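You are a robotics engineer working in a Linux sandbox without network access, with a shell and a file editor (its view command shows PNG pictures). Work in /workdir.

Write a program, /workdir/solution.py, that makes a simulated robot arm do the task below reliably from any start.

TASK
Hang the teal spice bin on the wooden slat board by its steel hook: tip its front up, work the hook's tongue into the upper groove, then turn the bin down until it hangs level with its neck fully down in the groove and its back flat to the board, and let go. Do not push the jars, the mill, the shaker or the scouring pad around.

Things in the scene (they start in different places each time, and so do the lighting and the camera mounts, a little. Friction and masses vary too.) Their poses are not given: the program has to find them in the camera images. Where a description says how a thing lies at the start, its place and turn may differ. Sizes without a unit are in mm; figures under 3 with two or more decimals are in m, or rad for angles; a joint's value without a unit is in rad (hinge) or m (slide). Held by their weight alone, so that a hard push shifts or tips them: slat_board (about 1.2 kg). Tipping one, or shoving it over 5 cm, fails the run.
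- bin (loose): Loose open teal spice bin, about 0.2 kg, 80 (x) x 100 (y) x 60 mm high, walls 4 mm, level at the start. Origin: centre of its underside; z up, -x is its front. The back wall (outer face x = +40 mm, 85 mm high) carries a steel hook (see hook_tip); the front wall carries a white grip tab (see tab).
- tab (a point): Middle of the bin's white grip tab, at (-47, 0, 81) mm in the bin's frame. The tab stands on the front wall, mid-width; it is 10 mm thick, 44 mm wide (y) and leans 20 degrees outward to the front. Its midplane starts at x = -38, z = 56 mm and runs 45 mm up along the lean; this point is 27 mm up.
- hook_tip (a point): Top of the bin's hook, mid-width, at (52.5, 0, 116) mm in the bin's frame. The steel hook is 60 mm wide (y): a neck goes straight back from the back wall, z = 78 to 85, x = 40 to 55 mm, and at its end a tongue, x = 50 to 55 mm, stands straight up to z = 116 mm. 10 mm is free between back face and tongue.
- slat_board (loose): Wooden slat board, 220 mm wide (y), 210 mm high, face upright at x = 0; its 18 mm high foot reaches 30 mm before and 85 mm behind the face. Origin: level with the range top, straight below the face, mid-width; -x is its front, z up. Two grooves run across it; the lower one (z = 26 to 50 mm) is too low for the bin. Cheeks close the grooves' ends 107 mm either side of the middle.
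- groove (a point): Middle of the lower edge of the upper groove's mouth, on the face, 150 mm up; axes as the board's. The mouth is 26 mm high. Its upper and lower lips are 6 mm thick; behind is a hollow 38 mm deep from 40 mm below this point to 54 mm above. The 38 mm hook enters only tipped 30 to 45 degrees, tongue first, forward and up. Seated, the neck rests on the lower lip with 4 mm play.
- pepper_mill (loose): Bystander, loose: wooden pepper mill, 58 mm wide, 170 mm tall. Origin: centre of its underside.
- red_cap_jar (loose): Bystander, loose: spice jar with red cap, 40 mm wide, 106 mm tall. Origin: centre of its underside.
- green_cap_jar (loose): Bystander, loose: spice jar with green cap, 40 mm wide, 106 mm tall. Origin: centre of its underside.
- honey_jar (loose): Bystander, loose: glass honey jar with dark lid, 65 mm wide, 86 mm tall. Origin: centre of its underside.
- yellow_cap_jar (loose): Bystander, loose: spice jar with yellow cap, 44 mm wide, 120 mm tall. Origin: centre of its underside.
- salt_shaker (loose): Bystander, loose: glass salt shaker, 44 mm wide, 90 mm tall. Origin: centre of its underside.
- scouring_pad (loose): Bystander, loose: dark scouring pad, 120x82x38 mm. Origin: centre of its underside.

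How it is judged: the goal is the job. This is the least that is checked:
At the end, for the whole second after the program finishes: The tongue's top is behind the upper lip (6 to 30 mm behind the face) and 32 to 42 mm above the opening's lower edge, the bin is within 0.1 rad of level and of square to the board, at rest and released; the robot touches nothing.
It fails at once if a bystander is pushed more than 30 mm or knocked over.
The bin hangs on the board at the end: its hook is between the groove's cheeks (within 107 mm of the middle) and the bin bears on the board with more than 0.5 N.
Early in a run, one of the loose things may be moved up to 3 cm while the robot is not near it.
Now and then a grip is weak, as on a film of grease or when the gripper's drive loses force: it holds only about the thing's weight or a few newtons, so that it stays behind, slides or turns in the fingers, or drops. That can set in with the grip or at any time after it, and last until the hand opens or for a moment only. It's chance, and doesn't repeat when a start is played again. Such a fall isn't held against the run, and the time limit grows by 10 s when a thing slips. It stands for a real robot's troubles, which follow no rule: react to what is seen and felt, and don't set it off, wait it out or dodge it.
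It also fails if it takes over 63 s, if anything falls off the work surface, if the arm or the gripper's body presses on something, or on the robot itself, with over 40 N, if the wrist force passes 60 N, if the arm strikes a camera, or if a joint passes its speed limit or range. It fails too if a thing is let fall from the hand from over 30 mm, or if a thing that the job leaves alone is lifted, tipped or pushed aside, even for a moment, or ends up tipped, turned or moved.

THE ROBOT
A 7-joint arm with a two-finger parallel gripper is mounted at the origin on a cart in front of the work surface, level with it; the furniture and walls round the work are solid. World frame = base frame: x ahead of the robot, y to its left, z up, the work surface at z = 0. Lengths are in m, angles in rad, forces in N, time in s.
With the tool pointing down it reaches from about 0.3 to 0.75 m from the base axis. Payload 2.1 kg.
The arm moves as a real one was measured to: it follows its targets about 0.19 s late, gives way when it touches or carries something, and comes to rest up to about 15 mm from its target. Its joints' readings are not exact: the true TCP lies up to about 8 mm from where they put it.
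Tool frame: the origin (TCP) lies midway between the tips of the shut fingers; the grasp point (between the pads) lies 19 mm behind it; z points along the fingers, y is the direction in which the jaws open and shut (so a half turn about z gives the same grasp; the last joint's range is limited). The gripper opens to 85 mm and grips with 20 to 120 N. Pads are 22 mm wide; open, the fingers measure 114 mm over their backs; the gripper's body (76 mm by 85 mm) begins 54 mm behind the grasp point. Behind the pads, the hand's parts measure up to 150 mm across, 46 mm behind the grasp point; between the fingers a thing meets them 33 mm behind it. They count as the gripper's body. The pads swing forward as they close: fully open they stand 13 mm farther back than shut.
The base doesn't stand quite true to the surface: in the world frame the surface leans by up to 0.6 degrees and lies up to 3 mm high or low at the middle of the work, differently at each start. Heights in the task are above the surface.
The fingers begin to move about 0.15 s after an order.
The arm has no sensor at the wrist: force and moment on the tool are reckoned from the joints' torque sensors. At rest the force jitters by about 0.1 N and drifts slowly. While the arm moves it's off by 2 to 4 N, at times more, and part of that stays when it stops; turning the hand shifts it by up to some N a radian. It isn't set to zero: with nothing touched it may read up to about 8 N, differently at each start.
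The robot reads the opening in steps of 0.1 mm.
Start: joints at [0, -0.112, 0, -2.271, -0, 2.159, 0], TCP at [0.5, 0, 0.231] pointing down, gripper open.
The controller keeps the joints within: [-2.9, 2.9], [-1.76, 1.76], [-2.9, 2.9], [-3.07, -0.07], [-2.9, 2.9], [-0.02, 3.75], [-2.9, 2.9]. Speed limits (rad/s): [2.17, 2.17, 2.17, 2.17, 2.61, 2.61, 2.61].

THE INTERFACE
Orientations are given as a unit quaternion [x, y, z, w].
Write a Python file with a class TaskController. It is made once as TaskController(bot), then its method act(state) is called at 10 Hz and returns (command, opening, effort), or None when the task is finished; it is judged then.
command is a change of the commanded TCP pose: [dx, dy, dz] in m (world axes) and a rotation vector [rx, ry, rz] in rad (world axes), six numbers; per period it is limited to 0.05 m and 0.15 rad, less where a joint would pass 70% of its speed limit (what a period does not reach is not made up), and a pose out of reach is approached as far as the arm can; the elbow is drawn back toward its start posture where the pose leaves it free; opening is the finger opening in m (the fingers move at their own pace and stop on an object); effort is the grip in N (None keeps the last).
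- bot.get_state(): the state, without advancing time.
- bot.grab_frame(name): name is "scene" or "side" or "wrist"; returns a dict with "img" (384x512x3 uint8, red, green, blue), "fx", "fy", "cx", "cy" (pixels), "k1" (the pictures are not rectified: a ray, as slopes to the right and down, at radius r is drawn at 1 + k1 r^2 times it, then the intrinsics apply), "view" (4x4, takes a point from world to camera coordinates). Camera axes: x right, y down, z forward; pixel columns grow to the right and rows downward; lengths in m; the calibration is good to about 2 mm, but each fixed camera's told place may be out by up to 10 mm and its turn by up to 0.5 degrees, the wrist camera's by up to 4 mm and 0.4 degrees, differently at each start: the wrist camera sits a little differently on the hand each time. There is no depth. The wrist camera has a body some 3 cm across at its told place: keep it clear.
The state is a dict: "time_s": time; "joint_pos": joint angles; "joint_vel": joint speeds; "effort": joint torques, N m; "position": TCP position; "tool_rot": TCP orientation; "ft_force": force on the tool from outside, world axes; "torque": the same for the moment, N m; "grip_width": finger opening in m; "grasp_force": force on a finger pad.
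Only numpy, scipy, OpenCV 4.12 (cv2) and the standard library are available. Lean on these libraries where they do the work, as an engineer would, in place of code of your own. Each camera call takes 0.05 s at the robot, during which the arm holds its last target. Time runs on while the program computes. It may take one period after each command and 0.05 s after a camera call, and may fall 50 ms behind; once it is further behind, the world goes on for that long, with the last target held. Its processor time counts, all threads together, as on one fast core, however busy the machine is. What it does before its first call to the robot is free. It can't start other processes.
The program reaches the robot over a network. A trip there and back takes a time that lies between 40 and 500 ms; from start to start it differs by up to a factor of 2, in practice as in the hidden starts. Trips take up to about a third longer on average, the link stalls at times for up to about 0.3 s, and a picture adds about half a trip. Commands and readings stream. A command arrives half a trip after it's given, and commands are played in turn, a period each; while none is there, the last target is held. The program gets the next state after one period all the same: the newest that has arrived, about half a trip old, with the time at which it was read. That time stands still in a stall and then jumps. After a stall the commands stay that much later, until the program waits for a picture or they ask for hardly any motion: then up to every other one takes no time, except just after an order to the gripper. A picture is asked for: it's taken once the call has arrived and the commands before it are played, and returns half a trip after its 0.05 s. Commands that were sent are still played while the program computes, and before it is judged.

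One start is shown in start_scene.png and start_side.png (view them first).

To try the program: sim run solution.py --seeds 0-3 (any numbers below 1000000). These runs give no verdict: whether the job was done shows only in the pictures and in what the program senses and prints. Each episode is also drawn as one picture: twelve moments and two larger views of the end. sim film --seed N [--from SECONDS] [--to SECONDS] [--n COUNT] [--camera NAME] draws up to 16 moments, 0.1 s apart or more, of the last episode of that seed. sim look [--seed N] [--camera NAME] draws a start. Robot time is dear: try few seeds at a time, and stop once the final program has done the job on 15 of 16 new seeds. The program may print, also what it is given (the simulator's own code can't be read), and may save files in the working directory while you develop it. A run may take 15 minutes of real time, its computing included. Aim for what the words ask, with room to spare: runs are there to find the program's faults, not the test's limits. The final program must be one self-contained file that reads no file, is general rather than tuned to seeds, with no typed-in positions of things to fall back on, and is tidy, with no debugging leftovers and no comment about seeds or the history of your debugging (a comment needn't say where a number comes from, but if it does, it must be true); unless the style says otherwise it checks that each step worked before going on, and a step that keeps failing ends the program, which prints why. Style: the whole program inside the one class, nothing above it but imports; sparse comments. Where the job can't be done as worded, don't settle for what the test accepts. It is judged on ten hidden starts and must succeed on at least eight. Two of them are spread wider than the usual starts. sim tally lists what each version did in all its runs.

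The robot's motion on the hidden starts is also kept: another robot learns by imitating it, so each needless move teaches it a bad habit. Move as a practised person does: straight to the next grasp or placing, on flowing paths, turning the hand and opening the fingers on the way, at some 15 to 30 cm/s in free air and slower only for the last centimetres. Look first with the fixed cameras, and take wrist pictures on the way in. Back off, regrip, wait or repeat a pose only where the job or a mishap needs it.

```bash
cd /workdir; ls -la; sim --help; nproc; python3 -V
```

View /workdir/start_scene.png

View /workdir/start_side.png

```text
total 616
drwxr-xr-x  3 agent agent   4096 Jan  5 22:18 .
drwxr-xr-x 23 root  root    4096 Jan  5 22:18 ..
drwxr-xr-x  2 agent agent   4096 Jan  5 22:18 pics
-rw-r--r--  1 agent agent 319323 Jan  1  1970 start_scene.png
-rw-r--r--  1 agent agent 297696 Jan  1  1970 start_side.png
usage: sim [-h] {run,look,film,tally} ...

positional arguments:
  {run,look,film,tally}

options:
  -h, --help            show this help message and exit
4
Python 3.13.15
```

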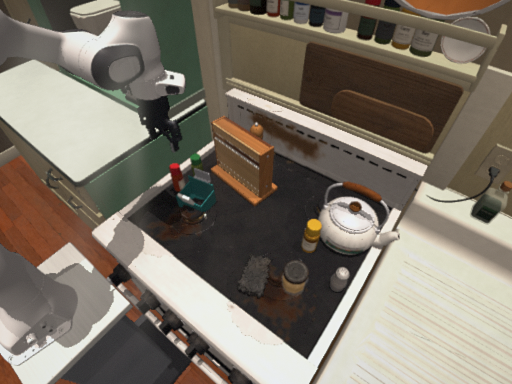

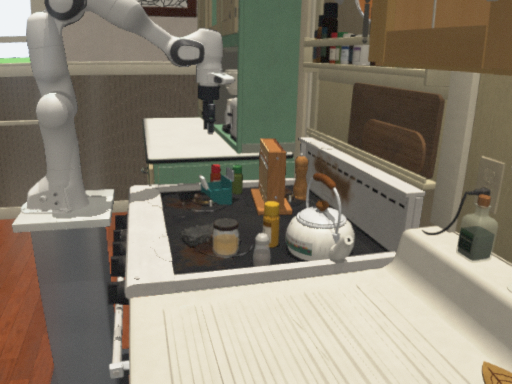

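```bash
cd /workdir; for c in run look film tally; do sim $c --help; done; ls pics; python3 -c "import cv2,scipy,numpy;print(cv2.__version__,scipy.__version__,numpy.__version__)"; python3 -c "import matplotlib"; sim tally
```

```text
usage: sim run [-h] [--seeds SEEDS] [--film] program

positional arguments:
  program

options:
  -h, --help     show this help message and exit
  --seeds SEEDS
  --film
usage: sim look [-h] [--seed SEED] [--camera CAMERA]

options:
  -h, --help       show this help message and exit
  --seed SEED
  --camera CAMERA
usage: sim film [-h] [--seed SEED] [--from START] [--to STOP] [--n N]
                [--camera CAMERA]

options:
  -h, --help       show this help message and exit
  --seed SEED
  --from START
  --to STOP
  --n N
  --camera CAMERA
usage: sim tally [-h] [program]

positional arguments:
  program

options:
  -h, --help  show this help message and exit
4.12.0 1.16.1 2.3.5
no runs yet
Traceback (most recent call last):
  File "<string>", line 1, in <module>
    import matplotlib
ModuleNotFoundError: No module named 'matplotlib'
```

```bash
cd /workdir; for s in 0 1 2 3; do sim look --seed $s; done; sim look --seed 0 --camera wrist; ls pics
```

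```text
picture: /workdir/pics/look_1.png
picture: /workdir/pics/look_2.png
picture: /workdir/pics/look_3.png
picture: /workdir/pics/look_4.png
picture: /workdir/pics/look_5.png
look_1.png
look_2.png
look_3.png
look_4.png
look_5.png
```

```bash
cd /workdir; python3 -c "
import cv2,numpy as np
I=[cv2.imread(f'pics/look_{i}.png') for i in range(1,6)]
print([i.shape for i in I])
cv2.imwrite('t.png',np.vstack([np.hstack(I[:2]),np.hstack(I[2:4])]))"
```

View /workdir/t.png

View /workdir/pics/look_5.png

```text
[(384, 512, 3), (384, 512, 3), (384, 512, 3), (384, 512, 3), (384, 512, 3)]
```

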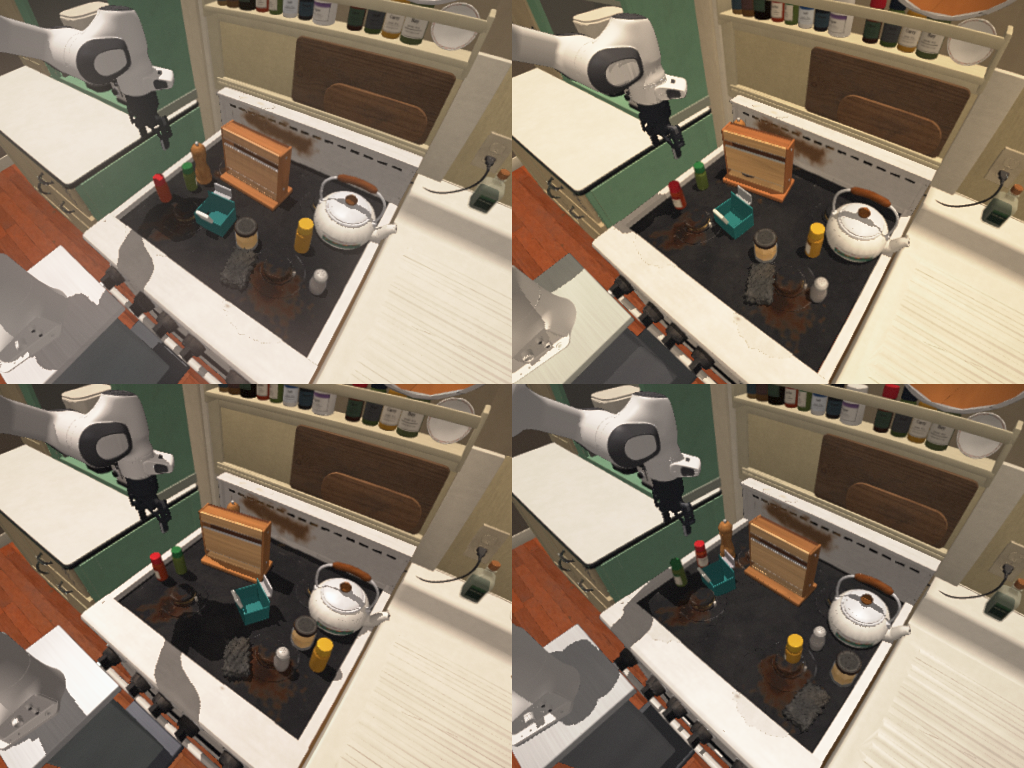

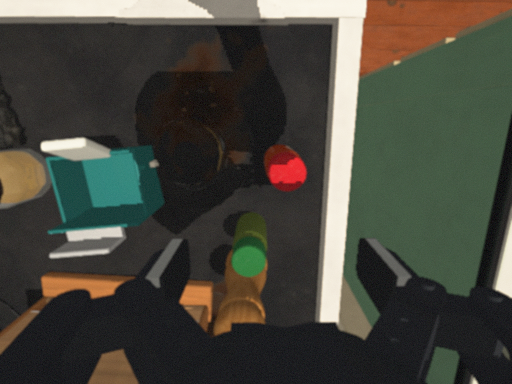

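```bash
cd /workdir; mkdir -p d; cat > probe.py <<'E'
import numpy as np, pickle, os, time
class TaskController:
    def __init__(s,bot): s.bot=bot
    def act(s,st):
        F={}
        for n in ("scene","side","wrist"):
            F[n]=s.bot.grab_frame(n); print(n,s.bot.get_state()['time_s'])
        k=len([f for f in os.listdir('/workdir/d') if f.startswith('p')])
        pickle.dump((st,F),open(f'/workdir/d/p{k}_{os.getpid()}.pk','wb'))
        np.set_printoptions(precision=4,suppress=True)
        print(k,st)
        for n in F: print(n,{a:b for a,b in F[n].items() if a not in('img','view')},'\n',np.linalg.inv(F[n]['view']))
        return None
E
sim run probe.py --seeds 0-3; ls d pics
```

```text
seed 0: ran (1.8 s)
  peaks (forces smoothed over 0.04 s; joint_speed as a share of its limit): {'wrist_N': 0.06, 'joint_speed': 0.0}
  printed:
    scene 0.125
    side 0.2667
    wrist 0.4667
    1 {'time_s': 0.0, 'joint_pos': array([-0.    , -0.1073,  0.    , -2.271 , -0.    ,  2.159 ,  0.    ]), 'joint_vel': array([-0.0019, -0.0009, -0.0015, -0.    ,  0.001 ,  0.0034,  0.0001]), 'effort': array([ -0.6936, -27.6664,  -0.764 ,  23.0669,   0.4061,   2.3295,
             0.0533]), 'position': array([0.4994, 0.    , 0.2291]), 'tool_rot': array([ 1.    , -0.    , -0.0023,  0.    ]), 'ft_force': array([ 1.4202,  1.138 , -1.8046]), 'torque': array([ 0.1063, -0.2271, -0.0602]), 'grasp_force': 0.0, 'grip_width': 0.08534599999999999}
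    scene {'fx': 284.84972887326865, 'fy': 284.84972887326865, 'cx': 253.4221799957636, 'cy': 196.80238663777445, 'k1': -0.06819872163464054} 
     [[ 0.5803 -0.6171  0.5313  0.134 ]
     [-0.8138 -0.4144  0.4075 -0.621 ]
     [-0.0313 -0.6689 -0.7427  0.7326]
     [ 0.      0.      0.      1.    ]]
    side {'fx': 428.33080312820385, 'fy': 428.33080312820385, 'cx': 255.63785787291576, 'cy': 189.94380154556845, 'k1': -0.11861871792904749} 
     [[ 0.9585 -0.1036  0.2655  0.2392]
     [-0.2837 -0.2576  0.9237 -1.4857]
     [-0.0273 -0.9607 -0.2763  0.4771]
     [ 0.      0.      0.      1.    ]]
    wrist {'fx': 278.39756554146555, 'fy': 278.39756554146555, 'cx': 260.21581922861213, 'cy': 190.51391517570258, 'k1': -0.008802461797563563} 
     [[ 0.001   0.9656  0.26    0.4332]
     [ 1.     -0.0009 -0.0006 -0.0044]
     [-0.0003  0.26   -0.9656  0.3713]
     [ 0.      0.      0.      1.    ]]
seed 1: ran (1.82 s)
  peaks (forces smoothed over 0.04 s; joint_speed as a share of its limit): {'wrist_N': 0.05, 'joint_speed': 0.0}
  printed:
    scene 0.1333
    side 0.3
    wrist 0.4833
    2 {'time_s': 0.0, 'joint_pos': array([ 0.    , -0.1072,  0.    , -2.271 ,  0.    ,  2.1591, -0.    ]), 'joint_vel': array([-0.0017, -0.0002,  0.0022,  0.0016,  0.0014,  0.0019,  0.0009]), 'effort': array([  1.2687, -26.9299,   1.2238,  23.2918,   0.639 ,   2.7003,
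            -0.0738]), 'position': array([0.4994, 0.    , 0.229 ]), 'tool_rot': array([ 1.    ,  0.    , -0.0023, -0.    ]), 'ft_force': array([-0.2703, -2.2197, -0.496 ]), 'torque': array([-0.0464,  0.0396, -0.1804]), 'grasp_force': 0.0, 'grip_width': 0.08534599999999999}
    scene {'fx': 284.84972887326865, 'fy': 284.84972887326865, 'cx': 253.4221799957636, 'cy': 196.80238663777445, 'k1': -0.06819872163464054} 
     [[ 0.5912 -0.5995  0.5395  0.1578]
     [-0.8064 -0.4321  0.4037 -0.597 ]
     [-0.0089 -0.6737 -0.7389  0.7343]
     [ 0.      0.      0.      1.    ]]
    side {'fx': 428.33080312820385, 'fy': 428.33080312820385, 'cx': 255.63785787291576, 'cy': 189.94380154556845, 'k1': -0.11861871792904749} 
     [[ 0.9619 -0.1047  0.2527  0.261 ]
     [-0.2728 -0.3009  0.9138 -1.4782]
     [-0.0196 -0.9479 -0.318   0.5082]
     [ 0.      0.      0.      1.    ]]
    wrist {'fx': 278.39756554146555, 'fy': 278.39756554146555, 'cx': 260.21581922861213, 'cy': 190.51391517570258, 'k1': -0.008802461797563563} 
     [[ 0.001   0.9656  0.26    0.4332]
     [ 1.     -0.0009 -0.0006 -0.0044]
     [-0.0003  0.26   -0.9656  0.3713]
     [ 0.      0.      0.      1.    ]]
seed 2: ran (1.78 s)
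  peaks (forces smoothed over 0.04 s; joint_speed as a share of its limit): {'wrist_N': 0.03, 'joint_speed': 0.0}
  printed:
    scene 0.125
    side 0.2833
    wrist 0.45
    3 {'time_s': 0.0, 'joint_pos': array([ 0.    , -0.1072,  0.    , -2.271 , -0.    ,  2.1591,  0.    ]), 'joint_vel': array([ 0.0014,  0.0007,  0.0012, -0.0015,  0.0009,  0.0001,  0.0001]), 'effort': array([ -0.2499, -27.8361,  -0.3517,  23.6696,   0.459 ,   2.7065,
             0.0615]), 'position': array([0.4995, 0.    , 0.2291]), 'tool_rot': array([ 1.    ,  0.    , -0.0023,  0.    ]), 'ft_force': array([-0.1204,  0.0872, -1.8507]), 'torque': array([ 0.1389, -0.0123, -0.012 ]), 'grasp_force': 0.0, 'grip_width': 0.08534599999999999}
    scene {'fx': 284.84972887326865, 'fy': 284.84972887326865, 'cx': 253.4221799957636, 'cy': 196.80238663777445, 'k1': -0.06819872163464054} 
     [[ 0.5935 -0.5983  0.5384  0.1266]
     [-0.8048 -0.4362  0.4025 -0.6191]
     [-0.006  -0.6722 -0.7404  0.7325]
     [ 0.      0.      0.      1.    ]]
    side {'fx': 428.33080312820385, 'fy': 428.33080312820385, 'cx': 255.63785787291576, 'cy': 189.94380154556845, 'k1': -0.11861871792904749} 
     [[ 0.9622 -0.0885  0.2577  0.2622]
     [-0.272  -0.2572  0.9273 -1.4845]
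     [-0.0158 -0.9623 -0.2716  0.491 ]
     [ 0.      0.      0.      1.    ]]
    wrist {'fx': 278.39756554146555, 'fy': 278.39756554146555, 'cx': 260.21581922861213, 'cy': 190.51391517570258, 'k1': -0.008802461797563563} 
     [[ 0.001   0.9656  0.26    0.4332]
     [ 1.     -0.0009 -0.0006 -0.0044]
     [-0.0003  0.26   -0.9656  0.3713]
     [ 0.      0.      0.      1.    ]]
seed 3: ran (1.78 s)
  peaks (forces smoothed over 0.04 s; joint_speed as a share of its limit): {'wrist_N': 0.04, 'joint_speed': 0.0}
  printed:
    scene 0.1167
    side 0.2833
    wrist 0.45
    0 {'time_s': 0.0, 'joint_pos': array([ 0.    , -0.1073, -0.    , -2.271 ,  0.    ,  2.1591,  0.    ]), 'joint_vel': array([ 0.0002,  0.0014, -0.0003, -0.0007,  0.0001, -0.001 ,  0.0001]), 'effort': array([ -0.4728, -26.2886,  -0.5978,  21.6699,   0.5397,   2.2034,
             0.1528]), 'position': array([0.4994, 0.    , 0.2291]), 'tool_rot': array([ 1.    , -0.    , -0.0023, -0.    ]), 'ft_force': array([0.8822, 0.7483, 1.5509]), 'torque': array([ 0.0339, -0.1206,  0.0318]), 'grasp_force': 0.0, 'grip_width': 0.08534599999999999}
    scene {'fx': 284.84972887326865, 'fy': 284.84972887326865, 'cx': 253.4221799957636, 'cy': 196.80238663777445, 'k1': -0.06819872163464054} 
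     [[ 0.633  -0.5563  0.5385  0.1315]
     [-0.7738 -0.4766  0.4172 -0.6035]
     [ 0.0245 -0.6808 -0.7321  0.7331]
     [ 0.      0.      0.      1.    ]]
    side {'fx': 428.33080312820385, 'fy': 428.33080312820385, 'cx': 255.63785787291576, 'cy': 189.94380154556845, 'k1': -0.11861871792904749} 
     [[ 0.9605 -0.0463  0.2744  0.2338]
     [-0.2756 -0.2958  0.9146 -1.4832]
     [ 0.0389 -0.9541 -0.2969  0.4886]
     [ 0.      0.      0.      1.    ]]
    wrist {'fx': 278.39756554146555, 'fy': 278.39756554146555, 'cx': 260.21581922861213, 'cy': 190.51391517570258, 'k1': -0.008802461797563563} 
     [[ 0.001   0.9656  0.26    0.4332]
     [ 1.     -0.0009 -0.0006 -0.0044]
     [-0.0003  0.26   -0.9656  0.3713]
     [ 0.      0.      0.      1.    ]]
4 run
d:
p0_983.pk
p1_979.pk
p2_980.pk
p3_981.pk

pics:
look_1.png
look_2.png
look_3.png
look_4.png
look_5.png
```

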